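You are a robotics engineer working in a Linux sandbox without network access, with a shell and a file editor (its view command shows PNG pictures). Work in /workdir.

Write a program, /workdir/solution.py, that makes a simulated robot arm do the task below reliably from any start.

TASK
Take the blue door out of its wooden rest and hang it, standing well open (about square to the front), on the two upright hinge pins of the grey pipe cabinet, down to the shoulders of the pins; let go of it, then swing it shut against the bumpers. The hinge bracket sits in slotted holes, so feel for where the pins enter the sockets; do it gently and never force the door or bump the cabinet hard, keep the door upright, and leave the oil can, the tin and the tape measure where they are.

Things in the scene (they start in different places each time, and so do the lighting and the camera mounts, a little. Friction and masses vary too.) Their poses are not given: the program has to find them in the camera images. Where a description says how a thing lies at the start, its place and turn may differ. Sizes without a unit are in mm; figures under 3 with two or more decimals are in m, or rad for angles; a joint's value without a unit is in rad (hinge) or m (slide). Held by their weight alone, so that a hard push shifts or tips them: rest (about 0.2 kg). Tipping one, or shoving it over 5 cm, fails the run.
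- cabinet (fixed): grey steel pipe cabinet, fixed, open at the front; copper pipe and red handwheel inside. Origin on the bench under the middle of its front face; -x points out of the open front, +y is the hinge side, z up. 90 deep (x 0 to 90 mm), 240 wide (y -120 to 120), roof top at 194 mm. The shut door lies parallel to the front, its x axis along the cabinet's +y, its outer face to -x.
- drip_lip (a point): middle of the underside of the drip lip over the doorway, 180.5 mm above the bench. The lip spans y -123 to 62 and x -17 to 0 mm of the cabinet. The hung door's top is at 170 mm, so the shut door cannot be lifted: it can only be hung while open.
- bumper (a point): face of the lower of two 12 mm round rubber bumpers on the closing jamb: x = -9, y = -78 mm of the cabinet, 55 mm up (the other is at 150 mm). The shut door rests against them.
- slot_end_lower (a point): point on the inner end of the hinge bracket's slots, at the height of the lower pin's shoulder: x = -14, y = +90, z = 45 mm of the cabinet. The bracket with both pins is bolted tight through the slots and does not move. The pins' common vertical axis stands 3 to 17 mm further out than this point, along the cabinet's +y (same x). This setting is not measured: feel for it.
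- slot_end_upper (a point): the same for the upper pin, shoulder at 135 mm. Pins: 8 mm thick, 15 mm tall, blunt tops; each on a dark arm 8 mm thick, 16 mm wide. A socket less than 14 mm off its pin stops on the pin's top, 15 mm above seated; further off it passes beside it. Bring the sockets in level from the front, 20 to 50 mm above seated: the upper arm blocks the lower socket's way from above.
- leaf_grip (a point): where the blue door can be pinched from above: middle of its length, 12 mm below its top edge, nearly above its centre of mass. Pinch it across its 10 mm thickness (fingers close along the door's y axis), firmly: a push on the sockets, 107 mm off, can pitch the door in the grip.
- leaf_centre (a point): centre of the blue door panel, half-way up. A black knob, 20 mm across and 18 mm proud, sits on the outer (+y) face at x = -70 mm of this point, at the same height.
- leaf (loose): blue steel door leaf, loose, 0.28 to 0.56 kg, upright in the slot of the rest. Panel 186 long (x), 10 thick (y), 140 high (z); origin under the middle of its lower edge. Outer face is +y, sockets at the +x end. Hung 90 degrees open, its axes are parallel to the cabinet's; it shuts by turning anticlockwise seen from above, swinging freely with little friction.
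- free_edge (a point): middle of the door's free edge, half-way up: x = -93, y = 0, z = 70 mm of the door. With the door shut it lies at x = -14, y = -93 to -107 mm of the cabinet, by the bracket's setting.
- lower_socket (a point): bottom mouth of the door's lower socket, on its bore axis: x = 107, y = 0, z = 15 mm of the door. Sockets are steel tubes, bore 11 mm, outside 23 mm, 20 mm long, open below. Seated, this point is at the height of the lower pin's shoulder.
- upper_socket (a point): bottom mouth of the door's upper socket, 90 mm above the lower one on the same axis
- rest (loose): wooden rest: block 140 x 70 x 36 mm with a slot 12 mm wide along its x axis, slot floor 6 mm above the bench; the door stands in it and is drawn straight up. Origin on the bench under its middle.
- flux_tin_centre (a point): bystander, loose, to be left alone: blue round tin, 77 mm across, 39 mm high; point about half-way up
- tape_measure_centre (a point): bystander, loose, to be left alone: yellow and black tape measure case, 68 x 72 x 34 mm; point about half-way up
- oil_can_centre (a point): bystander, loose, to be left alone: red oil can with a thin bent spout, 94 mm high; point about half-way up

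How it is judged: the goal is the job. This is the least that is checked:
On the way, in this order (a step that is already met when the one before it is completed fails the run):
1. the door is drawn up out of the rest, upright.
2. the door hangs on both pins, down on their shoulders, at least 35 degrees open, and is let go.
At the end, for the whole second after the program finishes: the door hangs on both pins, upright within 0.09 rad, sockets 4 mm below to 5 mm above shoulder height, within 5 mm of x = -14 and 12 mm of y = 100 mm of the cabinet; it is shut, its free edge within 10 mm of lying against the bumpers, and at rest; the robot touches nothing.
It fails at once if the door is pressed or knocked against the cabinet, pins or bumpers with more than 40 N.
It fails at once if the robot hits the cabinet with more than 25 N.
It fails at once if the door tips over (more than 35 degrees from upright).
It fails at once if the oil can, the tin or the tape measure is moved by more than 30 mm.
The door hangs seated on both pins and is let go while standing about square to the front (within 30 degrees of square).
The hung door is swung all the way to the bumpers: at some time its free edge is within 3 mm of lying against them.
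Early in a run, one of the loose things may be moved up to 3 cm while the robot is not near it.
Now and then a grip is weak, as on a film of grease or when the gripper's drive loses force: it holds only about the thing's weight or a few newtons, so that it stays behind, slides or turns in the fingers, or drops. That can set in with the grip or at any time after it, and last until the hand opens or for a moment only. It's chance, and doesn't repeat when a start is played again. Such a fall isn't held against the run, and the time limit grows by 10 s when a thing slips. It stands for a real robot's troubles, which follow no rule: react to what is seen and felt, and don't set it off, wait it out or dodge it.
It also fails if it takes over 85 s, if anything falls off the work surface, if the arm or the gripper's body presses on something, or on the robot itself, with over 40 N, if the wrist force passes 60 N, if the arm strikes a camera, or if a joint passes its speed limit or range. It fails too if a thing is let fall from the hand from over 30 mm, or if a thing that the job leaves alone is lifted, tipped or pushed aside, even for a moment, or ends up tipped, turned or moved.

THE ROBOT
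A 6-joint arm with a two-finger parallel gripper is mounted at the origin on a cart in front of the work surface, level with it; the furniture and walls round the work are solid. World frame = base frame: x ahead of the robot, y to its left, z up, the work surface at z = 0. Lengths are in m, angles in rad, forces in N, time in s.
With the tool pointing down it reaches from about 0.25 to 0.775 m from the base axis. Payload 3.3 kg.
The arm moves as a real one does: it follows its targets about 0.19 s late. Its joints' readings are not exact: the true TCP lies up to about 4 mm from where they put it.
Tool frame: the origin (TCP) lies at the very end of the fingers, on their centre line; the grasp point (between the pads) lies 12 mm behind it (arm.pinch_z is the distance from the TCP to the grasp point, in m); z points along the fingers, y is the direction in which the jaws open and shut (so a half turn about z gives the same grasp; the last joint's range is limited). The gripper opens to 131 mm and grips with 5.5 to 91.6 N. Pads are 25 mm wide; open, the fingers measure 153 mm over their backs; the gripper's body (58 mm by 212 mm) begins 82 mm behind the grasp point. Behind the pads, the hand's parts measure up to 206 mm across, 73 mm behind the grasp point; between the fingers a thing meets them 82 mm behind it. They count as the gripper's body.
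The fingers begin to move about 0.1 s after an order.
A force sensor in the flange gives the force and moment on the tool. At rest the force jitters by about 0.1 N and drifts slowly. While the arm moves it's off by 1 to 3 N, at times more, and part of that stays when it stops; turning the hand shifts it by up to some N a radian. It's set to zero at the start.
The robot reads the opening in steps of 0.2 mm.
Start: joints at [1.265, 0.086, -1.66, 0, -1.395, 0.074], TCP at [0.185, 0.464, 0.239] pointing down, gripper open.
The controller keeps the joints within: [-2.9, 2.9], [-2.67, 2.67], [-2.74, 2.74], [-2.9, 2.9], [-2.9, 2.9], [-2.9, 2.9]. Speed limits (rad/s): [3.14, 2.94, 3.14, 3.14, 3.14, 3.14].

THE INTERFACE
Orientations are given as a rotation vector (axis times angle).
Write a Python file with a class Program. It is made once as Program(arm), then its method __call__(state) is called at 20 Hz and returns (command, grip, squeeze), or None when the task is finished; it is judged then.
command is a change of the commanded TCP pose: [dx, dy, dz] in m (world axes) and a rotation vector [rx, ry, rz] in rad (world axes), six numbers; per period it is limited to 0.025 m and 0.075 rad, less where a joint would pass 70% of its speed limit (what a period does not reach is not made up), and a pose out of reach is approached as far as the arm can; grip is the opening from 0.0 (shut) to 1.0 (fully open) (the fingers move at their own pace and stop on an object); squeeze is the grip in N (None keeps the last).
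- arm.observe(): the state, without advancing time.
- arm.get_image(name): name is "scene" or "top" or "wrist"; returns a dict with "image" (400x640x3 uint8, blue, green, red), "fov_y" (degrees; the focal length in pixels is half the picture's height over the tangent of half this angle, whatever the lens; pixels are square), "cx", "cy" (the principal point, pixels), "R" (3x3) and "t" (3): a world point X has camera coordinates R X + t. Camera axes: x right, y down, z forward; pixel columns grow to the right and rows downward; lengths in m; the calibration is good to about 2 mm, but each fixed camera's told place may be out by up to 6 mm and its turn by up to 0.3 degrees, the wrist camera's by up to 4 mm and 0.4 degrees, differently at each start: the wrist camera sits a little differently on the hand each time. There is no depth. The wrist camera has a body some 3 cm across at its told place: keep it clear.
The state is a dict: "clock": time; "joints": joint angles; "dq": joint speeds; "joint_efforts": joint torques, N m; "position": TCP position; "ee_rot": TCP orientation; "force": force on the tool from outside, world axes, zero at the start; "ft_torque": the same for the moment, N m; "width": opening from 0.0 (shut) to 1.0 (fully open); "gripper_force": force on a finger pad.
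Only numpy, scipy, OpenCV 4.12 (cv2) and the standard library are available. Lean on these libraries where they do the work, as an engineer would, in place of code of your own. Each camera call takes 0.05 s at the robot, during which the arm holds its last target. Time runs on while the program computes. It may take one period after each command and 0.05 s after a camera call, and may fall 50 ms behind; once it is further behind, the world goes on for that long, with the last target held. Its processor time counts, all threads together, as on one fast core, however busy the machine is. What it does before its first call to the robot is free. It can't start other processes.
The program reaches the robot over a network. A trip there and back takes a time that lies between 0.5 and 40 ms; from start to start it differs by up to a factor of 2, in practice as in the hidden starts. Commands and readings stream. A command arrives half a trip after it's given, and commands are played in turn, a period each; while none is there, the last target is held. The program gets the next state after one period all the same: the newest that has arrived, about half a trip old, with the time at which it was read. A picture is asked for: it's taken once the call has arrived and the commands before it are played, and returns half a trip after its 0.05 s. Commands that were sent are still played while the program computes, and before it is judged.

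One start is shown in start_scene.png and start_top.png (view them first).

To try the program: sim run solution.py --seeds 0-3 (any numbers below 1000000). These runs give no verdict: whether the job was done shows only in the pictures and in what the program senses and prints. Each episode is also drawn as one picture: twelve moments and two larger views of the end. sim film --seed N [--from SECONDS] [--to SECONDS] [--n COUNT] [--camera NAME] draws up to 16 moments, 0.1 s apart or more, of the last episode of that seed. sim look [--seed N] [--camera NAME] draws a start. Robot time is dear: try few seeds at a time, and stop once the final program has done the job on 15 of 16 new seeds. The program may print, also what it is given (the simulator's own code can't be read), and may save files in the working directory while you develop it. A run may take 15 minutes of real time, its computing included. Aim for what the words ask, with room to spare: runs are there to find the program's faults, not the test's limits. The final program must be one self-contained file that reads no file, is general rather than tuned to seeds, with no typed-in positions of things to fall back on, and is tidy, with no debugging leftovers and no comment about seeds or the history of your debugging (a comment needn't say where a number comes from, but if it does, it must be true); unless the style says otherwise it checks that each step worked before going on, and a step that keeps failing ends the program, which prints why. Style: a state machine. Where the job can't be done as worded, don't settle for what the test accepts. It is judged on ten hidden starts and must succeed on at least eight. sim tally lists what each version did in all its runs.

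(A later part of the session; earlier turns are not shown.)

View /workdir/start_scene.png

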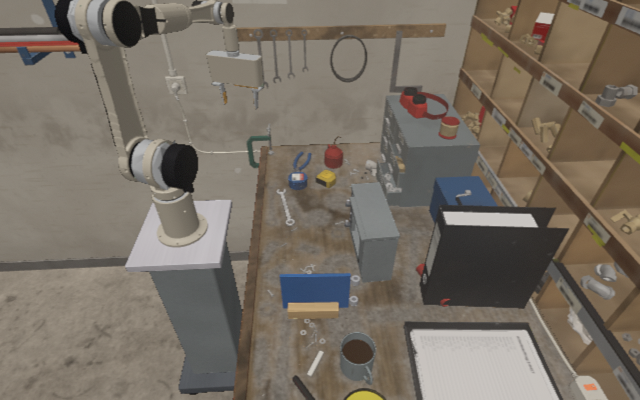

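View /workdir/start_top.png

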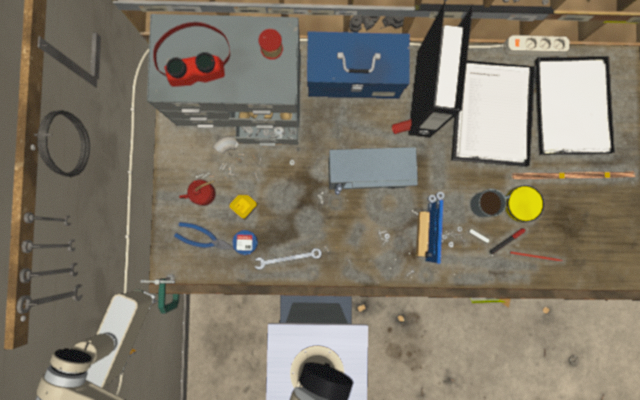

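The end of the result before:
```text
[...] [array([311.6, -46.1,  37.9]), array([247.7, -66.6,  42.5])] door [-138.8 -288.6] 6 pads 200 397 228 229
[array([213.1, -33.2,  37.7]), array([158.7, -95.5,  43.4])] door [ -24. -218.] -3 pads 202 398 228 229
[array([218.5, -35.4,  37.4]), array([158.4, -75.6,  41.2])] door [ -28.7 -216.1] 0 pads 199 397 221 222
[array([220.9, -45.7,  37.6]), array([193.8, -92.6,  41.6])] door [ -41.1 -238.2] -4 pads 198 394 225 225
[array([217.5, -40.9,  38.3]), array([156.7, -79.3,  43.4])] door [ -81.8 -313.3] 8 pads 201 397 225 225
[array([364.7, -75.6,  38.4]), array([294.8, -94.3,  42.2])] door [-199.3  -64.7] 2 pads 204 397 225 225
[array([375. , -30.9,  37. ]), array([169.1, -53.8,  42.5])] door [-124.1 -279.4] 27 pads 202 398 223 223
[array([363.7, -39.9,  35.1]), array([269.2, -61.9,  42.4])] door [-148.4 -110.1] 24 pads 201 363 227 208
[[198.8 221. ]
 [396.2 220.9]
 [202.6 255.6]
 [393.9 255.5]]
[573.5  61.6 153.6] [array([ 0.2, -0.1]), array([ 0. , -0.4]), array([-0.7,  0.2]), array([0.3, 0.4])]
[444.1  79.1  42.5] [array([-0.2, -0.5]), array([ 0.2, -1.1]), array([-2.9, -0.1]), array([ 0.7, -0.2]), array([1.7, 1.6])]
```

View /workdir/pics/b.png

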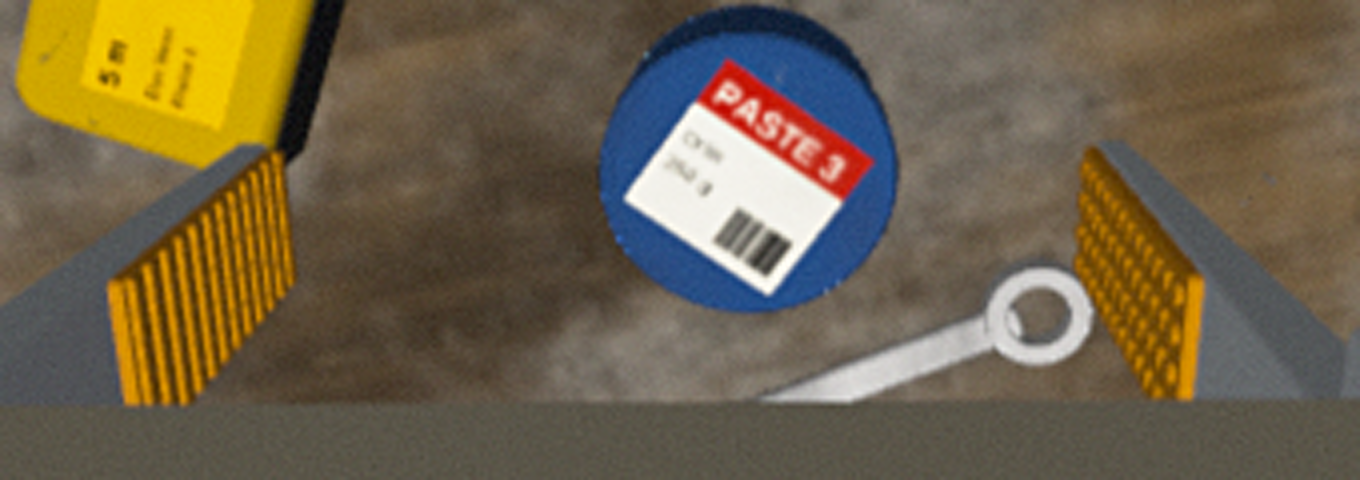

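```bash
cd /workdir; cat > solution.py <<'E'
"""Hang the blue door on the hinge pins of the pipe cabinet and swing it shut.

A state machine: each state is a generator that yields one command per period
and returns the next state.  The top camera gives rough places, the wrist camera
exact ones, and the force sensor tells where the pins enter the sockets.

Lengths are in m, angles in rad, forces in N.  The hand frame has its origin at
the TCP, z up, and x towards the wrist camera, which is where the sockets of
the held door are.
"""
from collections import Counter, deque
from dataclasses import dataclass

import cv2
import numpy as np
from scipy.ndimage import gaussian_filter1d
from scipy.optimize import least_squares
from scipy.spatial.transform import Rotation

cv2.setNumThreads(1)

PERIOD = 0.05
UP = np.array([0.0, 0.0, 1.0])

# Door, in its own frame.  The "ring" is the top face of the upper socket.
DOOR_HEIGHT = 0.140
DOOR_HALF_THICKNESS = 0.005
SOCKET_X = 0.107
SWING_RADIUS = 0.200
RING_Z = 0.125
RING_EDGES = ((0.0114, -1), (0.0056, +1))   # radius, sign of the outward step in brightness
BALANCE_X = 0.004                           # grip here, over the centre of mass

# Rest.
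REST_HALF = (0.070, 0.035)
SLOT_FLOOR = 0.006
MAX_REST_SHIFT = 0.038

# Cabinet, in its own frame.
ROOF_Z = 0.194
FOOTPRINT_CENTRE, FOOTPRINT_HALF = (0.038, 0.0, 0.0), (0.055, 0.123)
HINGE = np.array([-0.014, 0.100, 0.0])      # pins in the middle of their adjustment
PIN_TOP_Z = 0.150                           # upper pin
PIN_HEIGHT = 0.015
PIN_EDGES = ((0.004, -1),)
SEATED_Z = 0.030                            # lower edge of the hung door
STATION = np.array([-0.160, 0.005, 0.0])    # free bench in front of the doorway

# Hand.
FULL_OPENING = 0.131
FINGER_LENGTH = 0.085
PAD_HALF_WIDTH = 0.0125
BODY_HALF = (0.029, 0.106)
SQUEEZE = 85.0

# Handling.
DEEP_GRIP = 0.068                           # fingertips below the door's top edge
CARRY_Z = SEATED_Z + PIN_HEIGHT + 0.008     # lower edge of the carried door
LOOK_Z = 0.250
MAX_OFF_SQUARE = np.radians(27)
CREEP_SPEED = 0.008
TOUCH_FORCE = 3.0
BUMP_FORCE = 12.0
SMALL_SLIP, LARGE_SLIP = 0.002, 0.008
PUSH_RADIUS, PUSH_Z, PUSH_TILT = 0.125, 0.140, np.radians(20)
MAX_VISITS = 6


class Failure(Exception):
    """The job cannot go on."""


class Slip(Exception):
    """The door has moved in the fingers."""


# ---------------------------------------------------------------- geometry

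def rot_z(angle):
    c, s = np.cos(angle), np.sin(angle)
    return np.array([[c, -s, 0.0], [s, c, 0.0], [0.0, 0.0, 1.0]])


def at_height(point, z):
    return np.array([point[0], point[1], z])


def tool_rotation(yaw, tilt=0.0):
    """Fingers down; a positive tilt swings their tips towards the hand's +x."""
    return Rotation.from_euler("ZYX", [yaw, -tilt, np.pi])


@dataclass
class Frame:
    """An upright frame."""
    origin: np.ndarray
    yaw: float

    def world(self, local):
        return np.asarray(local) @ rot_z(self.yaw).T + self.origin

    def local(self, world):
        return (np.asarray(world) - self.origin) @ rot_z(self.yaw)

    def box_distance(self, points, half):
        """Distance in plan from the points to a box centred on this frame."""
        outside = np.abs(self.local(points)[..., :2]) - half
        return np.linalg.norm(np.maximum(outside, 0.0), axis=-1)

    def grid(self, half, step):
        """World points of a level grid centred on this frame; rows run along its x."""
        x, y = (step * np.arange(-round(h / step), round(h / step) + 1) for h in half)
        x, y = np.meshgrid(x, y, indexing="ij")
        return self.world(np.stack([x, y, np.zeros_like(x)], axis=-1))


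# ------------------------------------------------------------------ vision

class View:
    """A picture with its calibration."""

    def __init__(self, shot):
        self.image = shot["image"]
        self.R, self.t = np.array(shot["R"]), np.array(shot["t"])
        self.focal = self.image.shape[0] / 2 / np.tan(np.radians(shot["fov_y"]) / 2)
        self.principal = np.array([shot["cx"], shot["cy"]])

    @property
    def eye(self):
        return -self.R.T @ self.t

    def project(self, points):
        p = points @ self.R.T + self.t
        return p[..., :2] / p[..., 2:] * self.focal + self.principal

    def sample(self, points):
        """Colours seen at a 2-D array of points."""
        pixels = self.project(points).astype(np.float32)
        return cv2.remap(self.image, pixels, None, cv2.INTER_LINEAR, borderMode=cv2.BORDER_REPLICATE)

    def along_ray(self, point, z):
        """Where the line of sight through the point has height z."""
        return self.eye + (point - self.eye) * (z - self.eye[2]) / (point[2] - self.eye[2])


def hsv_mask(image, low, high):
    return cv2.inRange(cv2.cvtColor(image, cv2.COLOR_BGR2HSV), low, high)


def blue_mask(image):
    return hsv_mask(image, (98, 100, 25), (125, 255, 255))


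def whiteness(image):
    return image.min(axis=2).astype(np.float32)


def rough_cabinet(top):
    """The cabinet's frame: its roof is an even rectangle that stands out on all four sides."""
    step, best_score, best = 0.003, 0.0, None
    for yaw in np.radians(np.arange(-30, 31, 3)):
        grid = Frame(np.array([0.55, 0.0, ROOF_Z]), yaw).grid((0.30, 0.39), step)
        lab = cv2.cvtColor(top.sample(grid), cv2.COLOR_BGR2Lab) * np.float32([0.4, 2, 2])
        inside = (74, 25)
        variance = cv2.blur(lab * lab, inside) - cv2.blur(lab, inside) ** 2
        spread = np.sqrt(np.maximum(variance.sum(axis=2), 0.0))
        strips = cv2.blur(lab, (inside[0], 2)), cv2.blur(lab, (2, inside[1]))

        def contrast(axis, offset):
            across = np.roll(strips[axis], -2, axis) - np.roll(strips[axis], 2, axis)
            return np.roll(np.sqrt(np.einsum("ijk,ijk->ij", across, across)), -offset, axis)

        front = np.maximum(contrast(0, -16), contrast(0, -21))     # with or without the drip lip
        score = (front * contrast(0, 16) * contrast(1, 41) * contrast(1, -41)) ** 0.25 / (spread + 2)
        whole = np.s_[24:-24, 45:-45]
        _, peak, _, (col, row) = cv2.minMaxLoc(score[whole])
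        if peak > best_score:
            roof = Frame(grid[whole][row, col], yaw)
            best_score, best = peak, Frame(roof.world([-0.045, 0.0, -ROOF_Z]), yaw)
    return best if best_score > 3.0 else None


def rough_door(top):
    """The door's frame: seen from above it is a solid blue strip of the door's length."""
    grid = Frame(np.array([0.5, 0.0, 0.12]), 0.0).grid((0.35, 0.55), 0.002)
    mask = cv2.morphologyEx(blue_mask(top.sample(grid)), cv2.MORPH_CLOSE, np.ones((3, 3), np.uint8))
    best_fill, best = 0.55, None
    for contour in cv2.findContours(mask, cv2.RETR_EXTERNAL, cv2.CHAIN_APPROX_NONE)[0]:
        outline = grid[contour[:, 0, 1], contour[:, 0, 0], :2].astype(np.float32)
        centre, (length, width), degrees = cv2.minAreaRect(outline)
        if length < width:
            length, width, degrees = width, length, degrees + 90
        if 0.165 < length < 0.225 and 0.004 < width < 0.070:
            fill = cv2.contourArea(outline) / (length * width)
            if fill > best_fill:
                best_fill, best = fill, Frame(at_height(centre, 0.0), np.radians((degrees + 90) % 180 - 90))
    return best


def fit_circles(view, centre, edges):
    """Fit concentric level circles near `centre`.

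    Returns their centre, its height judged by their apparent size, or None.
    """
    angles = np.linspace(0, 2 * np.pi, 48, endpoint=False)
    rays = np.tile(np.c_[np.cos(angles), np.sin(angles), 0 * angles], (len(edges), 1))
    radii, signs = np.repeat(np.array(edges), len(angles), axis=0).T
    design = np.c_[rays[:, :2], radii]
    for reach in (0.0025, 0.0015):
        offsets = np.arange(-reach, reach, 0.00005)
        profiles = whiteness(view.sample(centre + (radii[:, None] + offsets)[..., None] * rays[:, None]))
        slope = signs[:, None] * gaussian_filter1d(profiles, 7, axis=1, order=1, mode="nearest")
        clear = slope.max(axis=1) > 0.3
        if clear.mean() < 0.5:
            return None
        a, b = design[clear], offsets[slope.argmax(axis=1)][clear]
        fit = least_squares(lambda x: (a @ x - b) * 1e3, np.zeros(3), jac=lambda x: a * 1e3,
                            loss="cauchy", f_scale=0.25, x_scale="jac", max_nfev=15)
        centre = view.eye + (centre + [fit.x[0], fit.x[1], 0.0] - view.eye) / (1 + fit.x[2])
    return centre if np.sum(np.abs(fit.fun) < 0.5) > 0.55 * len(radii) else None


def find_circles(view, near, reach, heights, edges):
    """Search round `near` for a bright disc or ring at one of the heights, then fit it."""
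    step = 0.001
    size = edges[0][0] + 0.0025
    radius = np.linalg.norm(Frame(np.zeros(3), 0.0).grid((size, size), step), axis=-1)
    template = sum(-sign * np.clip((r - radius) / step + 0.5, 0, 1) for r, sign in edges).astype(np.float32)
    candidates = []
    for z in heights:
        grid = Frame(at_height(near, z), 0.0).grid((reach + size, reach + size), step)
        match = cv2.matchTemplate(whiteness(view.sample(grid)), template, cv2.TM_CCOEFF_NORMED)
        _, score, _, (col, row) = cv2.minMaxLoc(match)
        candidates.append((score, grid[row + len(template) // 2, col + len(template) // 2]))
    score, centre = max(candidates, key=lambda c: c[0])
    return fit_circles(view, centre, edges) if score > 0.45 else None


def find_pin(view, near, reach):
    """Centre of the upper pin's top."""
    pin = find_circles(view, near, reach, [PIN_TOP_Z], PIN_EDGES)
    return None if pin is None else view.along_ray(pin, PIN_TOP_Z)


def edge_direction(view, frame, centre, half, span):
    """The turn of `frame`, within +-span, that lines its x up with the straight edges in a patch."""
    def sharpness(yaw):
        patch = Frame(Frame(frame.origin, yaw).world(centre), yaw).grid(half, 0.001)
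        return np.sum(np.diff(view.sample(patch).mean(axis=0), axis=0) ** 2)

    yaw = max(frame.yaw + np.arange(-span, span, np.radians(1.0)), key=sharpness)
    return max(yaw + np.radians(np.arange(-1.0, 1.01, 0.2)), key=sharpness)


def door_heading(view, ring, yaw, span):
    """Heading of the door whose ring is given, or None if no blue top edge leads to that ring."""
    top_edge = np.array([-0.055, 0.0, DOOR_HEIGHT - RING_Z])
    yaw = edge_direction(view, Frame(ring, yaw), top_edge, (0.035, 0.010), span)
    strip = Frame(Frame(ring, yaw).world(top_edge), yaw).grid((0.030, 0.002), 0.001)
    return yaw if np.mean(blue_mask(view.sample(strip)) > 0) > 0.6 else None


def pad_offset(view, hand):
    """Sideways error of the wrist camera's told place, from the orange pads of the open hand."""
    tips = hand.world([[-PAD_HALF_WIDTH, side * FULL_OPENING / 2, 0.0] for side in (1, -1)])
    orange = hsv_mask(view.image, (12, 190, 60), (24, 255, 255))
    orange = cv2.morphologyEx(orange, cv2.MORPH_CLOSE, np.ones((3, 3), np.uint8))
    errors = []
    for (u, v), innermost in zip(view.project(tips), (np.max, np.min)):
        left, top = int(u) - 40, int(v) - 30
        count, labels, stats, _ = cv2.connectedComponentsWithStats(orange[top:top + 50, left:left + 80])
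        if count < 2:
            return 0.0
        pad = labels == 1 + stats[1:, cv2.CC_STAT_AREA].argmax()
        errors.append(left + innermost(np.flatnonzero(pad.sum(axis=0) >= 3)) - u)
    if abs(errors[0] - errors[1]) > 12:
        return 0.0
    return np.mean(errors) * (view.R @ tips[0] + view.t)[2] / view.focal


def bystander_points(view, area):
    """The points of `area` that show the blue, yellow or red of a bystander."""
    image = view.sample(area)
    mask = (blue_mask(image) | hsv_mask(image, (21, 180, 70), (35, 255, 255))
            | hsv_mask(image, (0, 170, 40), (5, 255, 255)) | hsv_mask(image, (172, 170, 40), (180, 255, 255)))
    return area[cv2.morphologyEx(mask, cv2.MORPH_OPEN, np.ones((3, 3), np.uint8)) > 0]


def shut_gap(view, cabinet):
    """How far the free edge stands off the bumpers, from the door's lower edge; None if far or unseen."""
    arm_length = 0.125
    grid = Frame(cabinet.world(HINGE + [-0.015, -arm_length, SEATED_Z]), cabinet.yaw).grid((0.025, 0.015), 0.0005)
    rows = np.flatnonzero(np.mean(blue_mask(view.sample(grid)) > 0, axis=1) > 0.5)
    if len(rows) < 10 or rows[0] == 0:
        return None
    outer_face = cabinet.local(grid[rows[0], 0])[0]
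    return (HINGE[0] - DOOR_HALF_THICKNESS - outer_face) * SWING_RADIUS / arm_length


# ----------------------------------------------------------------- program

class Program:
    def __init__(self, arm):
        self.arm = arm
        self.state = arm.observe()
        self.target = np.array(self.state["position"])
        self.target_rot = Rotation.from_rotvec(self.state["ee_rot"])
        self.opening = FULL_OPENING
        self.forces = deque(maxlen=8)

        self.camera_shift = np.zeros(3)     # correction of the wrist camera's place
        self.camera_in_hand = None          # its R and t in the hand frame
        self.cabinet = None                 # frame, placed so that HINGE lies on the pins
        self.door = None                    # frame of the door where it stands
        self.rest = None
        self.held_ring = None               # ring in the hand frame when the door was gripped
        self.door_level = True              # it was gripped while standing flat
        self.off_square = 0.0               # turn of the hung door from square towards shut
        self.pin = None                     # upper pin's top
        self.steps = self.run()

    def __call__(self, state):
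        self.state = state
        self.forces.append(np.array(state["force"]))
        command = next(self.steps, None)
        return None if command is None else (command, self.opening / FULL_OPENING, SQUEEZE)

    def run(self):
        visits = Counter()
        step = self.survey
        try:
            while step is not None:
                visits[step] += 1
                if visits[step] > MAX_VISITS:
                    raise Failure(f"'{step.__name__}' keeps failing")
                self.say(step.__name__)
                try:
                    step = yield from step()
                except Slip:
                    step = self.catch_slip
            self.say("done: the door is hung and shut")
        except Failure as reason:
            self.say(f"giving up: {reason}")

    def say(self, text):
        print(f"{self.state['clock']:5.1f} s  {text}")

    # ------------------------------------------------------------- sensing

    @property
    def position(self):
        return np.array(self.state["position"])

    @property
    def hand(self):
        x_axis = Rotation.from_rotvec(self.state["ee_rot"]).apply([1.0, 0.0, 0.0])
        return Frame(self.position, np.arctan2(x_axis[1], x_axis[0]))

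    @property
    def footprint(self):
        return Frame(self.cabinet.world(FOOTPRINT_CENTRE), self.cabinet.yaw)

    def wrist_view(self):
        view = View(self.arm.get_image("wrist"))
        view.t += self.camera_shift
        return view

    def ring_in_hand(self):
        """Where the ring of the held door is now, in the hand frame, or None."""
        view = self.wrist_view()
        view.R, view.t = self.camera_in_hand
        ring = fit_circles(view, self.held_ring, RING_EDGES)
        if ring is None:
            heights = self.held_ring[2] + np.arange(-0.06, 0.025, 0.01)
            ring = find_circles(view, self.held_ring, 0.030, heights, RING_EDGES)
        return ring

    def door_moved(self, tolerance):
        """True if two pictures in a row fail to show the door where it was gripped."""
        for _ in range(2):
            ring = self.ring_in_hand()
            if ring is not None and np.linalg.norm(ring - self.held_ring) < tolerance:
                return False
        return True

    def check_grip(self):
        if self.door_moved(LARGE_SLIP):
            raise Slip

    def see_door(self, reach):
        """Frame of the door, searched within `reach` of where it was last known, or None."""
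        view = self.wrist_view()
        ring = find_circles(view, self.door.world([SOCKET_X, 0.0, 0.0]), reach,
                            RING_Z + np.arange(0.0, 0.061, 0.01), RING_EDGES)
        yaw = None if ring is None else door_heading(view, ring, self.door.yaw, np.radians(25))
        return None if yaw is None else Frame(Frame(ring, yaw).world([-SOCKET_X, 0.0, -RING_Z]), yaw)

    # -------------------------------------------------------------- motion

    def command(self, position, rotation=None):
        rotation = self.target_rot if rotation is None else rotation
        change = np.r_[position - self.target, (rotation * self.target_rot.inv()).as_rotvec()]
        self.target, self.target_rot = np.array(position), rotation
        return change

    def wait(self, seconds):
        for _ in range(round(seconds / PERIOD)):
            yield np.zeros(6)

    def follow(self, path, seconds, holding=False):
        """Run smoothly through path(0..1) -> (position, rotation); stop and return False on a bump."""
        count = int(np.ceil(max(seconds, 0.3) / PERIOD))
        for i in range(1, count + 1):
            if np.linalg.norm(self.forces[-1] - self.forces[0]) > BUMP_FORCE:
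                self.say("bumped into something")
                yield self.command(2 * self.position - self.target)
                yield from self.wait(0.5)
                return False
            if holding and i % 4 == 0:
                self.check_grip()
            u = i / count
            yield self.command(*path(u * u * (3 - 2 * u)))
        return True

    def move(self, position, rotation=None, speed=0.25, holding=False):
        """Straight move at a mean speed."""
        start, start_rot = self.target, self.target_rot
        turn = np.zeros(3) if rotation is None else (rotation * start_rot.inv()).as_rotvec()
        seconds = max(np.linalg.norm(position - start) / speed, np.linalg.norm(turn) / 0.7)
        return (yield from self.follow(
            lambda u: (start + u * (position - start), Rotation.from_rotvec(u * turn) * start_rot),
            seconds, holding))

    def travel(self, *args, **kwargs):
        """A move through space that should be free."""
        if not (yield from self.move(*args, **kwargs)):
            raise Failure("the way is blocked")

    def settle(self):
        yield from self.wait(0.3)
        for _ in range(12):
            if np.abs(self.state["dq"]).max() < 0.006:
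                break
            yield np.zeros(6)

    def move_exactly(self, position):
        """A short move, corrected until the arm reads the wanted position."""
        for _ in range(4):
            error = position - self.position
            if np.linalg.norm(error[:2]) < 0.0003 and abs(error[2]) < 0.001:
                break
            yield from self.travel(self.target + error, speed=0.05)
            yield from self.settle()

    def creep(self, direction, distance, speed=CREEP_SPEED, force=TOUCH_FORCE):
        """Advance slowly until something resists; True if it did within the distance."""
        baseline = np.mean(list(self.forces)[-3:], axis=0)
        start, lead = self.target, self.target - self.position
        count = int(np.ceil(distance / speed / PERIOD))
        for i in range(1, count + 6):
            if (baseline - self.forces[-1]) @ direction > force:
                advance = (self.position + lead - start) @ direction
                yield self.command(start + advance * direction)
                return True
            yield self.command(start + direction * distance * min(i / count, 1.0))
        return False

    def set_jaws(self, opening):
        """Open or close the fingers and wait until they stand still."""
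        self.opening = opening
        yield from self.wait(0.25)
        for _ in range(40):
            width = self.state["width"]
            yield from self.wait(0.1)
            if abs(self.state["width"] - width) < 0.002:
                break

    def hand_for(self, ring, yaw):
        """TCP position that puts the held door's ring at `ring`."""
        return ring - rot_z(yaw) @ self.held_ring

    def lowest_tcp(self, hand):
        """Lowest TCP height at which the gripper's body clears the cabinet and the fingers the rest."""
        body = hand.grid(BODY_HALF, 0.005)
        over_roof = self.footprint.box_distance(body, FOOTPRINT_HALF).min() < 0.015
        return ROOF_Z - FINGER_LENGTH + 0.006 if over_roof else 0.050

    # -------------------------------------------------------------- states

    def survey(self):
        """Find the cabinet and the door roughly, and calibrate the wrist camera on the fingers."""
        wrist, hand = self.wrist_view(), self.hand
        self.camera_shift[0] = pad_offset(wrist, hand)
        self.camera_in_hand = (wrist.R @ rot_z(hand.yaw), wrist.R @ hand.origin + wrist.t + self.camera_shift)
        top = View(self.arm.get_image("top"))
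        self.cabinet, self.door = rough_cabinet(top), rough_door(top)
        if self.cabinet is None or self.door is None:
            self.say("cabinet or door not seen")
            yield from self.wait(0.5)
            return self.survey
        return self.locate_hinge

    def locate_hinge(self):
        """Look straight down on the pins; the drip lip gives the cabinet's heading."""
        yield from self.travel(self.cabinet.world(HINGE + [-0.085, 0.016, LOOK_Z]),
                               tool_rotation(self.cabinet.yaw), speed=0.3)
        yield from self.settle()
        view = self.wrist_view()
        self.pin = find_pin(view, self.cabinet.world(HINGE), 0.030)
        if self.pin is None:
            return self.locate_hinge
        along_front = Frame(at_height(self.pin, ROOF_Z), self.cabinet.yaw - np.pi / 2)
        yaw = edge_direction(view, along_front, [0.125, 0.0, 0.0], (0.075, 0.016), np.radians(6)) + np.pi / 2
        self.cabinet = Frame(at_height(self.pin, 0.0) - rot_z(yaw) @ HINGE, yaw)
        return self.locate_door

    def locate_door(self):
        """Find the door from above, by its upper socket and its top edge."""
        self.opening = 0.034
        yield from self.travel(at_height(self.target, LOOK_Z))
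        yield from self.travel(at_height(self.door.world([-0.020, 0.016, 0.0]), LOOK_Z),
                               tool_rotation(self.door.yaw), speed=0.3)
        yield from self.settle()
        door = self.see_door(0.060)
        if door is None:
            self.say("no upright door in sight")
            return self.locate_door
        self.door = door
        yield from self.travel(door.world([BALANCE_X, 0.0, DOOR_HEIGHT + 0.025]), tool_rotation(door.yaw),
                               speed=0.15)
        return self.grip

    def grip(self):
        """Pinch the door as deeply as there is room for, so that a slip leaves it between the fingers."""
        yield from self.settle()
        door = self.see_door(0.040)
        if door is None:
            return self.locate_door
        self.door = door
        if self.rest is None:
            self.rest = Frame(at_height(door.origin, 0.0), door.yaw)
        in_slot = self.rest.box_distance(door.origin, (0.030, 0.010)) == 0.0
        support = SLOT_FLOOR if in_slot else 0.0
        self.door_level = abs(door.origin[2] - support) < 0.006
        if self.door_level:
            door.origin[2] = support

        pinch = door.world([BALANCE_X, 0.0, DOOR_HEIGHT - DEEP_GRIP])
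        pinch[2] = max(pinch[2], self.lowest_tcp(Frame(pinch, door.yaw)))
        yield from self.travel(at_height(pinch, self.target[2]), tool_rotation(door.yaw), speed=0.05)
        if not (yield from self.move(pinch, speed=0.09)):
            return self.locate_door
        yield from self.settle()
        yield from self.set_jaws(0.0)

        self.held_ring = self.hand.local(door.world([SOCKET_X, 0.0, RING_Z]))
        ring = self.ring_in_hand()
        if ring is None or abs(self.state["width"] * FULL_OPENING - 2 * DOOR_HALF_THICKNESS) > 0.004:
            self.say("the door is not between the pads")
            yield from self.set_jaws(0.034)
            return self.locate_door
        self.held_ring = ring
        self.ring_bias = self.hand.world(ring)[2] - door.origin[2] - RING_Z
        return self.clear_swing if in_slot and self.door_level else self.lift

    def clear_swing(self):
        """The rest is taller than the gap under the hung door: if it is in the swing, ease it aside."""
        hinge = self.cabinet.world(HINGE)
        if self.rest.box_distance(hinge, REST_HALF) > SWING_RADIUS + 0.004 or self.rest_shifted:
            return self.lift
        options = []
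        for shift in np.linspace(-MAX_REST_SHIFT, MAX_REST_SHIFT, 39):
            for turn in np.radians(np.arange(-24, 25, 2)):
                rest = Frame(self.rest.world([0.0, shift, 0.0]), self.rest.yaw + turn)
                if self.footprint.box_distance(rest.world([SOCKET_X, 0.0, 0.0]), FOOTPRINT_HALF) > 0.022:
                    lack = max(SWING_RADIUS + 0.008 - rest.box_distance(hinge, REST_HALF), 0.0)
                    options.append((100 * lack + abs(shift) + 0.08 * abs(turn), rest))
        if not options:
            return self.lift
        rest = min(options, key=lambda option: option[0])[1]
        self.say(f"easing the rest {1e3 * np.linalg.norm(rest.origin - self.rest.origin):.0f} mm out of the swing")
        yield from self.travel(self.target + 0.003 * UP)
        goal = rest.world(self.rest.local(self.target))
        self.rest, self.rest_shifted = rest, True
        yield from self.travel(goal, tool_rotation(rest.yaw), speed=0.03, holding=True)
        yield from self.settle()
        return self.lift

    rest_shifted = False

    def ring_z(self, lower_edge):
        """Height at which the camera sees the ring when the door's lower edge is at the given height."""
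        return lower_edge + RING_Z + self.ring_bias

    def lift(self):
        """Draw the door straight up."""
        z = self.ring_z(CARRY_Z) - self.held_ring[2]
        if not self.door_level:
            z = max(z, self.target[2] + 0.015)
        yield from self.travel(at_height(self.target, z), speed=0.05, holding=True)
        yield from self.wait(0.2)
        self.check_grip()
        return self.carry

    def carry(self):
        """Back away from the cabinet, then go to the station in front of the doorway."""
        here = self.cabinet.local(self.target)
        if here[0] > STATION[0] + 0.010:
            yield from self.travel(self.cabinet.world([STATION[0], here[1], here[2]]), speed=0.14, holding=True)
        yield from self.travel(at_height(self.cabinet.world(STATION), self.target[2]),
                               tool_rotation(self.cabinet.yaw), speed=0.16, holding=True)
        yield from self.settle()
        self.check_grip()
        if not self.door_level or self.door_moved(SMALL_SLIP):
            self.say("the door is askew in the fingers")
            return self.put_down
        return self.choose_angle

    def choose_angle(self):
        """Hang the door square, or just far enough round to be past a bystander in its swing."""
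        area = Frame(self.cabinet.world([-0.130, 0.125, 0.037]), self.cabinet.yaw).grid((0.100, 0.090), 0.001)
        points = self.cabinet.local(bystander_points(self.wrist_view(), area)) - HINGE
        radius = np.hypot(points[:, 0], points[:, 1])
        bearing = np.arctan2(-points[:, 1], -points[:, 0])
        inside = radius < SWING_RADIUS + 0.008

        def past(margin):
            return np.max(bearing[inside] + (DOOR_HALF_THICKNESS + margin) / radius[inside], initial=0.0)

        if past(0.0) > MAX_OFF_SQUARE:
            raise Failure("a bystander lies in the door's swing")
        self.off_square = min(past(0.010), MAX_OFF_SQUARE)
        if self.off_square > 0:
            self.say(f"hanging {np.degrees(self.off_square):.0f} degrees off square, past a bystander")
        yield from ()
        return self.offer_up

    def offer_up(self):
        """Bring the sockets in level beside the pins, and sight pin and socket in one picture."""
        yaw = self.cabinet.yaw + self.off_square
        beside = Frame(at_height(self.pin, self.ring_z(CARRY_Z)), self.cabinet.yaw)
        for offset, speed in (([-0.035, 0.022, 0.0], 0.12), ([-0.012, 0.022, 0.0], 0.05)):
            yield from self.travel(self.hand_for(beside.world(offset), yaw), tool_rotation(yaw), speed, holding=True)
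        yield from self.settle()
        self.check_grip()
        pin = find_pin(self.wrist_view(), self.pin, 0.008)
        if pin is not None:
            self.pin = pin
        return self.feel_for_pins

    def feel_for_pins(self):
        """Lower the sockets lightly; where they stop on the pins' tops, lift and try a little aside."""
        yaw = self.hand.yaw
        above = Frame(at_height(self.pin, self.ring_z(SEATED_Z + PIN_HEIGHT + 0.004)), self.cabinet.yaw)
        seated_z = self.ring_z(SEATED_Z) - self.held_ring[2]
        tries = [(0, 0), (0, 2), (0, -2), (-1.8, 1), (-1.8, -1), (1.4, 1), (1.4, -1),
                 (0, 4), (0, -4), (-1.8, 3), (-1.8, -3), (1.4, 3), (1.4, -3), (-3.6, 0)]
        yield from self.travel(at_height(self.hand_for(above.origin, yaw), self.target[2]), speed=0.04, holding=True)
        yield from self.settle()
        for dx, dy in tries:
            yield from self.move_exactly(self.hand_for(above.world([dx * 1e-3, dy * 1e-3, 0.0]), yaw))
            self.check_grip()
            if self.door_moved(SMALL_SLIP):
                break
            start = self.target
            touched = yield from self.creep(-UP, self.position[2] - seated_z + 0.006)
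            height = self.position[2] - seated_z
            self.say(f"{'touch' if touched else 'no touch'} at {1e3 * height:.1f} mm above seated")
            yield from self.wait(0.2)
            self.check_grip()
            if touched and height < 0.005:
                return self.let_go
            yield from self.travel(start, speed=0.03, holding=True)
            yield from self.settle()
        return self.back_out

    def back_out(self):
        """Come off the pins and stand the door down for a fresh grip."""
        self.door_level = False
        yield from self.travel(at_height(self.target, self.ring_z(CARRY_Z) - self.held_ring[2]), speed=0.04)
        return self.carry

    def catch_slip(self):
        """The door slid or turned in the fingers: stop and see where it has got to."""
        yield from self.settle()
        ring = self.ring_in_hand()
        if ring is not None:
            ring = self.hand.world(ring)
            self.say(f"the door's lower edge is at about {1e3 * (ring[2] - self.ring_z(0.0)):.0f} mm")
            if np.linalg.norm((ring - self.pin)[:2]) < 0.005 and abs(ring[2] - self.ring_z(SEATED_Z)) < 0.005:
                return self.let_go
        return self.put_down

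    def put_down(self):
        """Lower the door until it stands, and loosen the fingers just enough to let it settle."""
        floor = self.lowest_tcp(self.hand)
        for _ in range(12):
            before = self.ring_in_hand()
            drop = min(0.010, self.position[2] - floor)
            if drop < 0.001 or (yield from self.creep(-UP, drop, speed=0.015, force=4.0)):
                break
            after = self.ring_in_hand()
            if before is not None and after is not None and after[2] - before[2] > drop / 2:
                break
        yield from self.set_jaws(0.022)
        self.door = Frame(at_height(self.hand.world([-BALANCE_X, 0.0, 0.0]), 0.0), self.hand.yaw)
        return self.grip

    def let_go(self):
        """Open the fingers, rise, and see that the door stays on the pins."""
        yield from self.set_jaws(0.040)
        self.door = Frame(at_height(self.hand.world([-BALANCE_X, 0.0, 0.0]), 0.0), self.hand.yaw)
        yield from self.travel(at_height(self.target, SEATED_Z + DOOR_HEIGHT + 0.025), speed=0.12)
        yield from self.settle()
        door = self.see_door(0.030)
        if door is None:
            return self.locate_door
        self.door = door
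        off_pin = np.linalg.norm((door.world([SOCKET_X, 0.0, 0.0]) - self.pin)[:2])
        if off_pin > 0.007 or abs(door.origin[2] - SEATED_Z) > 0.008:
            self.say("the door is not seated")
            return self.grip
        self.off_square = door.yaw - self.cabinet.yaw
        return self.swing_shut

    def pusher_at(self, angle, standoff, z=PUSH_Z):
        """TCP position off the outer face of the door, when that is turned by `angle` from square."""
        door = Frame(at_height(self.pin, z), self.cabinet.yaw + angle)
        return door.world([-PUSH_RADIUS, DOOR_HALF_THICKNESS + PAD_HALF_WIDTH + standoff, 0.0])

    def swing_shut(self):
        """Walk the door round with the closed fingers, tilted to keep the hand off the drip lip."""
        self.opening = 0.0
        rotation = tool_rotation(self.cabinet.yaw, PUSH_TILT)
        first, last = self.off_square, np.pi / 2
        yield from self.travel(self.pusher_at(first, 0.025, SEATED_Z + DOOR_HEIGHT + 0.025), rotation, speed=0.12)
        yield from self.travel(self.pusher_at(first, 0.025), speed=0.10)
        yield from self.travel(self.pusher_at(first, 0.012), speed=0.05)
        yield from self.follow(lambda u: (self.pusher_at(first + u * (last - first), 0.012), rotation),
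                               1.0 + (last - first) / 0.35)
        return self.press_home

    def press_home(self):
        """Press the door lightly against the bumpers, draw back, and see that it stays there."""
        inward = rot_z(self.cabinet.yaw)[:, 0]
        yield from self.travel(self.pusher_at(np.pi / 2, 0.010), speed=0.04)
        yield from self.settle()
        touched = yield from self.creep(inward, 0.020, force=4.0)
        yield from self.wait(0.3)
        yield from self.travel(self.target - 0.005 * inward, speed=0.006)
        yield from self.travel(self.pusher_at(np.pi / 2, 0.060), speed=0.08)
        yield from self.settle()
        gap = shut_gap(self.wrist_view(), self.cabinet)
        self.say(f"bumpers felt: {touched}; gap seen: " + ("none" if gap is None else f"{1e3 * gap:.1f} mm"))
        if not touched or gap is None or gap > 0.006:
            return self.press_home
        yield from self.travel(self.target + 0.060 * UP)
        yield from self.settle()
        return None
E
cat > dev.py <<'E'
import sys; sys.path.insert(0,'/workdir')
import solution as S, numpy as np, pickle, time, os, json
cfg=json.load(open('/workdir/cfg.json'))
class Arm:
    def __init__(s,a,p): s.a=a; s.p=p
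    def observe(s): return s.a.observe()
    def get_image(s,n):
        d=s.a.get_image(n); s.p.shots.append((s.p.phase,n,d,s.p.state)); return d
class Program(S.Program):
    def __init__(s,arm):
        s.shots=[]; s.log=[]; s.phase=''; s.t0=0; s.inj=0
        s.name=f'/workdir/data/r_{time.time():.2f}_{os.getpid()}.pkl'; print(s.name)
        np.set_printoptions(precision=1,suppress=True)
        super().__init__(Arm(arm,s))
    def say(s,t):
        if ' ' not in t: s.phase=t; s.t0=s.state['clock']
        super().say(t)
        if t.startswith(('giving','done')): s.dump()
    def dump(s): pickle.dump((s.shots,s.log,dict(cab=(s.cabinet.origin,s.cabinet.yaw),pin=s.pin,shift=s.camera_shift,held=s.held_ring,cih=s.camera_in_hand)),open(s.name,'wb'))
    def see_door(s,r):
        d=super().see_door(r)
        if cfg.get('v'): print('      door',None if d is None else (d.origin*1e3,round(np.degrees(d.yaw),1)))
        return d
    def ring_in_hand(s):
        r=super().ring_in_hand()
        if cfg.get('v',0)>1 or r is None: print('      ring',round(s.state['clock'],1),None if r is None else (r*1e3,(r-s.held_ring)*1e3))
        return r
    def offer_up(s):
        p=s.pin; n=yield from super().offer_up()
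        print('      pin change',(s.pin-p)*1e3,'bias',round(s.ring_bias*1e3,1),'held',s.held_ring*1e3,'shift',s.camera_shift[0].round(4))
        if 'pinerr' in cfg: s.pin=s.pin+S.rot_z(s.cabinet.yaw)@np.array(cfg['pinerr'])*1e-3
        return n
    def __call__(s,st):
        o=super().__call__(st); s.log.append((s.phase,st,s.target.copy()))
        f=cfg.get('fault')
        if o is not None and f:
            if s.inj==0 and s.phase==f['phase'] and st['clock']-s.t0>f['after']: s.inj=1; s.ti=st['clock']; print('      INJECT',st['clock'])
            if s.inj==1:
                if s.opening>0 or st['clock']-s.ti>f['dur']: s.inj=2
                else: o=(o[0],f.get('open',0)/131,5.5)
        return o
E
echo '{"v":2}' > cfg.json; time sim run dev.py --seeds 2-3
```

```text
seed 2: stopped at 27.26 s: the force at the wrist passed 60 N (27.26 s, 0.21 s of it while the program computed)
  peaks (forces smoothed over 0.04 s; joint_speed as a share of its limit): {'wrist_N': 60.23, 'joint_speed': 0.29}
  printed:
    /workdir/data/r_1799222601.81_1400.pkl
      0.0 s  survey
      0.0 s  locate_hinge
      2.8 s  locate_door
          door (array([ 498. , -320.8,   -2.7]), np.float64(-2.8))
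      5.8 s  grip
          door (array([ 498.5, -321.1,   -1.7]), np.float64(-2.2))
          ring 8.4 (array([103.1,   0.2,  55.1]), array([0.4, 0.4, 2.7]))
      8.4 s  lift
          ring 8.6 (array([103.1,   0.2,  55. ]), array([ 0. , -0. , -0.1]))
          ring 8.9 (array([103.1,   0.3,  54.9]), array([ 0. ,  0.1, -0.2]))
          ring 9.1 (array([103.2,   0.3,  55. ]), array([ 0. ,  0. , -0.1]))
          ring 9.4 (array([103.2,   0.3,  55. ]), array([ 0. ,  0. , -0.1]))
          ring 9.6 (array([103.1,   0.3,  55. ]), array([ 0. ,  0. , -0.1]))
          ring 10.1 (array([103.1,   0.2,  55. ]), array([ 0.,  0., -0.]))
     10.1 s  carry
          ring 10.3 (array([103.1,   0.2,  55. ]), array([ 0.,  0., -0.]))
          ring 10.7 (array([103.2,   0.2,  54.8]), array([ 0.1,  0. , -0.3]))
          ring 10.9 (array([103.2,   0.2,  54.7]), array([ 0.1,  0. , -0.3]))
          ring 11.2 (array([103.4,   0.3,  54.3]), array([ 0.2,  0.1, -0.7]))
          ring 11.4 (array([103.3,   0.3,  54.5]), array([ 0.2,  0.1, -0.6]))
          ring 11.7 (array([103.2,   0.3,  54.5]), array([ 0.1,  0.1, -0.6]))
          ring 11.9 (array([103.2,   0.3,  54.6]), array([ 0.1,  0.1, -0.5]))
          ring 12.2 (array([103.3,   0.3,  54.5]), array([ 0.2,  0. , -0.5]))
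          ring 12.4 (array([103.3,   0.3,  54.5]), array([ 0.1,  0.1, -0.6]))
          ring 12.7 (array([103.2,   0.3,  54.7]), array([ 0.1,  0.1, -0.4]))
          ring 12.9 (array([103.3,   0.3,  54.4]), array([ 0.2,  0.1, -0.7]))
          ring 13.4 (array([103.2,   0.3,  54.4]), array([ 0.1,  0.1, -0.6]))
     13.4 s  the door is askew in the fingers
     13.4 s  put_down
          ring 13.4 (array([103.2,   0.3,  54.5]), array([ 0.1,  0.1, -0.6]))
          ring 14.4 (array([103.2,   0.3,  54.6]), array([ 0.1,  0.1, -0.5]))
          ring 14.4 (array([103.3,   0.3,  54.5]), array([ 0.2,  0.1, -0.6]))
          ring 15.5 (array([103.3,   0.3,  54.4]), array([ 0.2,  0.1, -0.7]))
          ring 15.5 (array([103.3,   0.3,  54.4]), array([ 0.2,  0.1, -0.7]))
          ring 16.5 (array([103.3,   0.3,  54.4]), array([ 0.2,  0.1, -0.7]))
          ring 16.5 (array([103.3,   0.3,  54.3]), array([ 0.2,  0.1, -0.7]))
          ring 17.6 (array([103.3,   0.3,  54.3]), array([ 0.2,  0.1, -0.8]))
          ring 17.6 (array([103.3,   0.3,  54.3]), array([ 0.2,  0.1, -0.8]))
          ring 18.7 (array([103.2,   0.3,  54.4]), array([ 0.1,  0.1, -0.7]))
          ring 18.7 (array([103.3,   0.3,  54.3]), array([ 0.2,  0.1, -0.8]))
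          ring 19.7 (array([103.3,   0.4,  54.3]), array([ 0.1,  0.1, -0.8]))
          ring 19.7 (array([103.2,   0.4,  54.4]), array([ 0.1,  0.1, -0.7]))
     20.6 s  grip
          door (array([506.3,  -6.2,  -5.7]), np.float64(-7.2))
          ring 22.3 (array([103.3,   0.2,  46.2]), array([ 0.1,  0.6, -6.7]))
     22.3 s  lift
          ring 22.5 (array([103.4,   0.3,  46. ]), array([ 0.1,  0. , -0.2]))
          ring 22.8 (array([103.2,   0.2,  41.7]), array([-0. , -0. , -4.5]))
          ring 23.0 (array([103.1,  -0.1,  32.2]), array([ -0.1,  -0.4, -14. ]))
          ring 23.0 (array([103.2,   0.3,  26. ]), array([ -0.1,   0. , -20.2]))
     23.0 s  catch_slip
          ring 23.5 (array([102.8,   0.3,  17.6]), array([ -0.4,   0. , -28.6]))
     23.5 s  the door's lower edge is at about -2 mm
     23.5 s  put_down
          ring 23.5 (array([102.8,   0.3,  17.7]), array([ -0.4,   0. , -28.5]))
     24.5 s  grip
          door (array([507.5,  -6.3,  -7.9]), np.float64(-6.8))
          ring 26.4 (array([102.6,   0.1,  53.8]), array([-0. ,  0.6,  1.7]))
     26.4 s  lift
          ring 26.6 (array([102.7,   0.1,  53.9]), array([ 0., -0.,  0.]))
          ring 26.9 (array([102.6,   0.1,  54. ]), array([-0. , -0. ,  0.1]))
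     26.9 s  bumped into something
seed 3: stopped at 26.57 s: the force at the wrist passed 60 N (26.57 s, 0.26 s of it while the program computed)
  peaks (forces smoothed over 0.04 s; joint_speed as a share of its limit): {'wrist_N': 61.31, 'joint_speed': 0.31}
  printed:
    /workdir/data/r_1799222601.81_1401.pkl
      0.0 s  survey
      0.0 s  locate_hinge
      2.8 s  locate_door
          door (array([ 454.2, -348.2,   -4.3]), np.float64(-12.7))
      5.8 s  grip
          door (array([ 453.9, -349.8,   -1.3]), np.float64(-11.7))
          ring 8.4 (array([103.4,   0.1,  55.8]), array([0.6, 0.2, 3.5]))
      8.4 s  lift
          ring 8.6 (array([103.4,   0.1,  55.8]), array([-0.,  0., -0.]))
          ring 8.8 (array([103.3,   0.1,  55.9]), array([-0.1, -0. ,  0.1]))
          ring 9.1 (array([103.3,   0.1,  56. ]), array([-0.1, -0. ,  0.2]))
          ring 9.3 (array([103.3,   0.1,  56.1]), array([-0.1, -0.1,  0.3]))
          ring 9.6 (array([103.3,   0.1,  56. ]), array([-0.1, -0. ,  0.2]))
          ring 10.0 (array([103.3,   0.1,  56.1]), array([-0.1, -0. ,  0.3]))
     10.0 s  carry
          ring 10.2 (array([103.3,   0.1,  56. ]), array([-0.1, -0. ,  0.2]))
          ring 10.5 (array([103.2,   0. ,  56.3]), array([-0.2, -0.1,  0.5]))
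          ring 10.7 (array([103.3,  -0. ,  56.3]), array([-0.1, -0.1,  0.6]))
          ring 11.0 (array([103.5,   0. ,  55.7]), array([ 0.1, -0.1, -0.1]))
          ring 11.2 (array([103.5,   0.1,  55.7]), array([ 0.1, -0.1, -0.1]))
          ring 11.5 (array([103.4,   0.1,  55.9]), array([-0. , -0.1,  0.1]))
          ring 11.8 (array([103.4,   0. ,  55.9]), array([ 0. , -0.1,  0.1]))
          ring 12.0 (array([103.4,   0.1,  55.7]), array([ 0. , -0. , -0.1]))
          ring 12.3 (array([103.3,   0. ,  56.2]), array([-0.1, -0.1,  0.4]))
          ring 12.7 (array([103.3,   0.1,  55.8]), array([-0.1, -0.1,  0. ]))
     12.7 s  the door is askew in the fingers
     12.7 s  put_down
          ring 12.7 (array([103.4,   0.1,  55.7]), array([-0. , -0.1, -0.1]))
          ring 13.8 (array([103.3,   0.1,  56. ]), array([-0.1, -0.1,  0.2]))
          ring 13.8 (array([103.3,   0. ,  56. ]), array([-0.1, -0.1,  0.2]))
          ring 14.8 (array([103.3,   0. ,  56. ]), array([-0.1, -0.1,  0.2]))
          ring 14.8 (array([103.3,   0.1,  56. ]), array([-0.1, -0.1,  0.2]))
          ring 15.9 (array([103.3,   0. ,  56.2]), array([-0.1, -0.1,  0.4]))
          ring 15.9 (array([103.3,   0. ,  56.2]), array([-0.1, -0.1,  0.4]))
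          ring 16.9 (array([103.3,   0. ,  56.1]), array([-0.1, -0.1,  0.3]))
          ring 16.9 (array([103.3,   0. ,  56. ]), array([-0.1, -0.1,  0.2]))
          ring 18.0 (array([103.3,   0. ,  56.1]), array([-0.1, -0.1,  0.3]))
          ring 18.0 (array([103.3,   0.1,  56. ]), array([-0.1, -0.1,  0.2]))
          ring 19.0 (array([103.3,   0.1,  56.1]), array([-0.1, -0.1,  0.3]))
          ring 19.0 (array([103.3,   0. ,  56. ]), array([-0.1, -0.1,  0.3]))
     19.9 s  grip
          door (array([484.4, -59.6,  -3.7]), np.float64(4.6))
          ring 21.6 (array([103. ,   0.1,  48.7]), array([-0. ,  0.5, -4.1]))
     21.6 s  lift
          ring 21.8 (array([103. ,   0.2,  48.6]), array([ 0.1,  0.1, -0.1]))
          ring 22.1 (array([102.9,   0.2,  44.1]), array([-0. ,  0.1, -4.6]))
          ring 22.3 (array([103. ,   0.3,  31.4]), array([  0. ,   0.2, -17.3]))
          ring 22.3 (array([103.1,   0.4,  28. ]), array([  0.1,   0.3, -20.7]))
     22.3 s  catch_slip
          ring 22.8 (array([102.5,   0.4,  20.5]), array([ -0.5,   0.3, -28.2]))
     22.8 s  the door's lower edge is at about -2 mm
     22.8 s  put_down
          ring 22.8 (array([102.6,   0.4,  20.3]), array([ -0.4,   0.3, -28.4]))
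     23.9 s  grip
          door (array([485.5, -59.9,  -5.5]), np.float64(5.0))
          ring 25.7 (array([102.7,   0.1,  48.1]), array([-0. ,  0.2, -4.1]))
     25.7 s  lift
          ring 25.9 (array([102.7,   0.1,  48.1]), array([-0., -0.,  0.]))
          ring 26.1 (array([102.7,   0.1,  48.1]), array([0., 0., 0.]))
     26.2 s  bumped into something
seed 2 drawn, picture: /workdir/pics/film_28_2.png
seed 3 drawn, picture: /workdir/pics/film_28_3.png
2 run

real	1m2.996s
user	0m0.037s
sys	0m0.023s
```

View /workdir/pics/film_28_2.png

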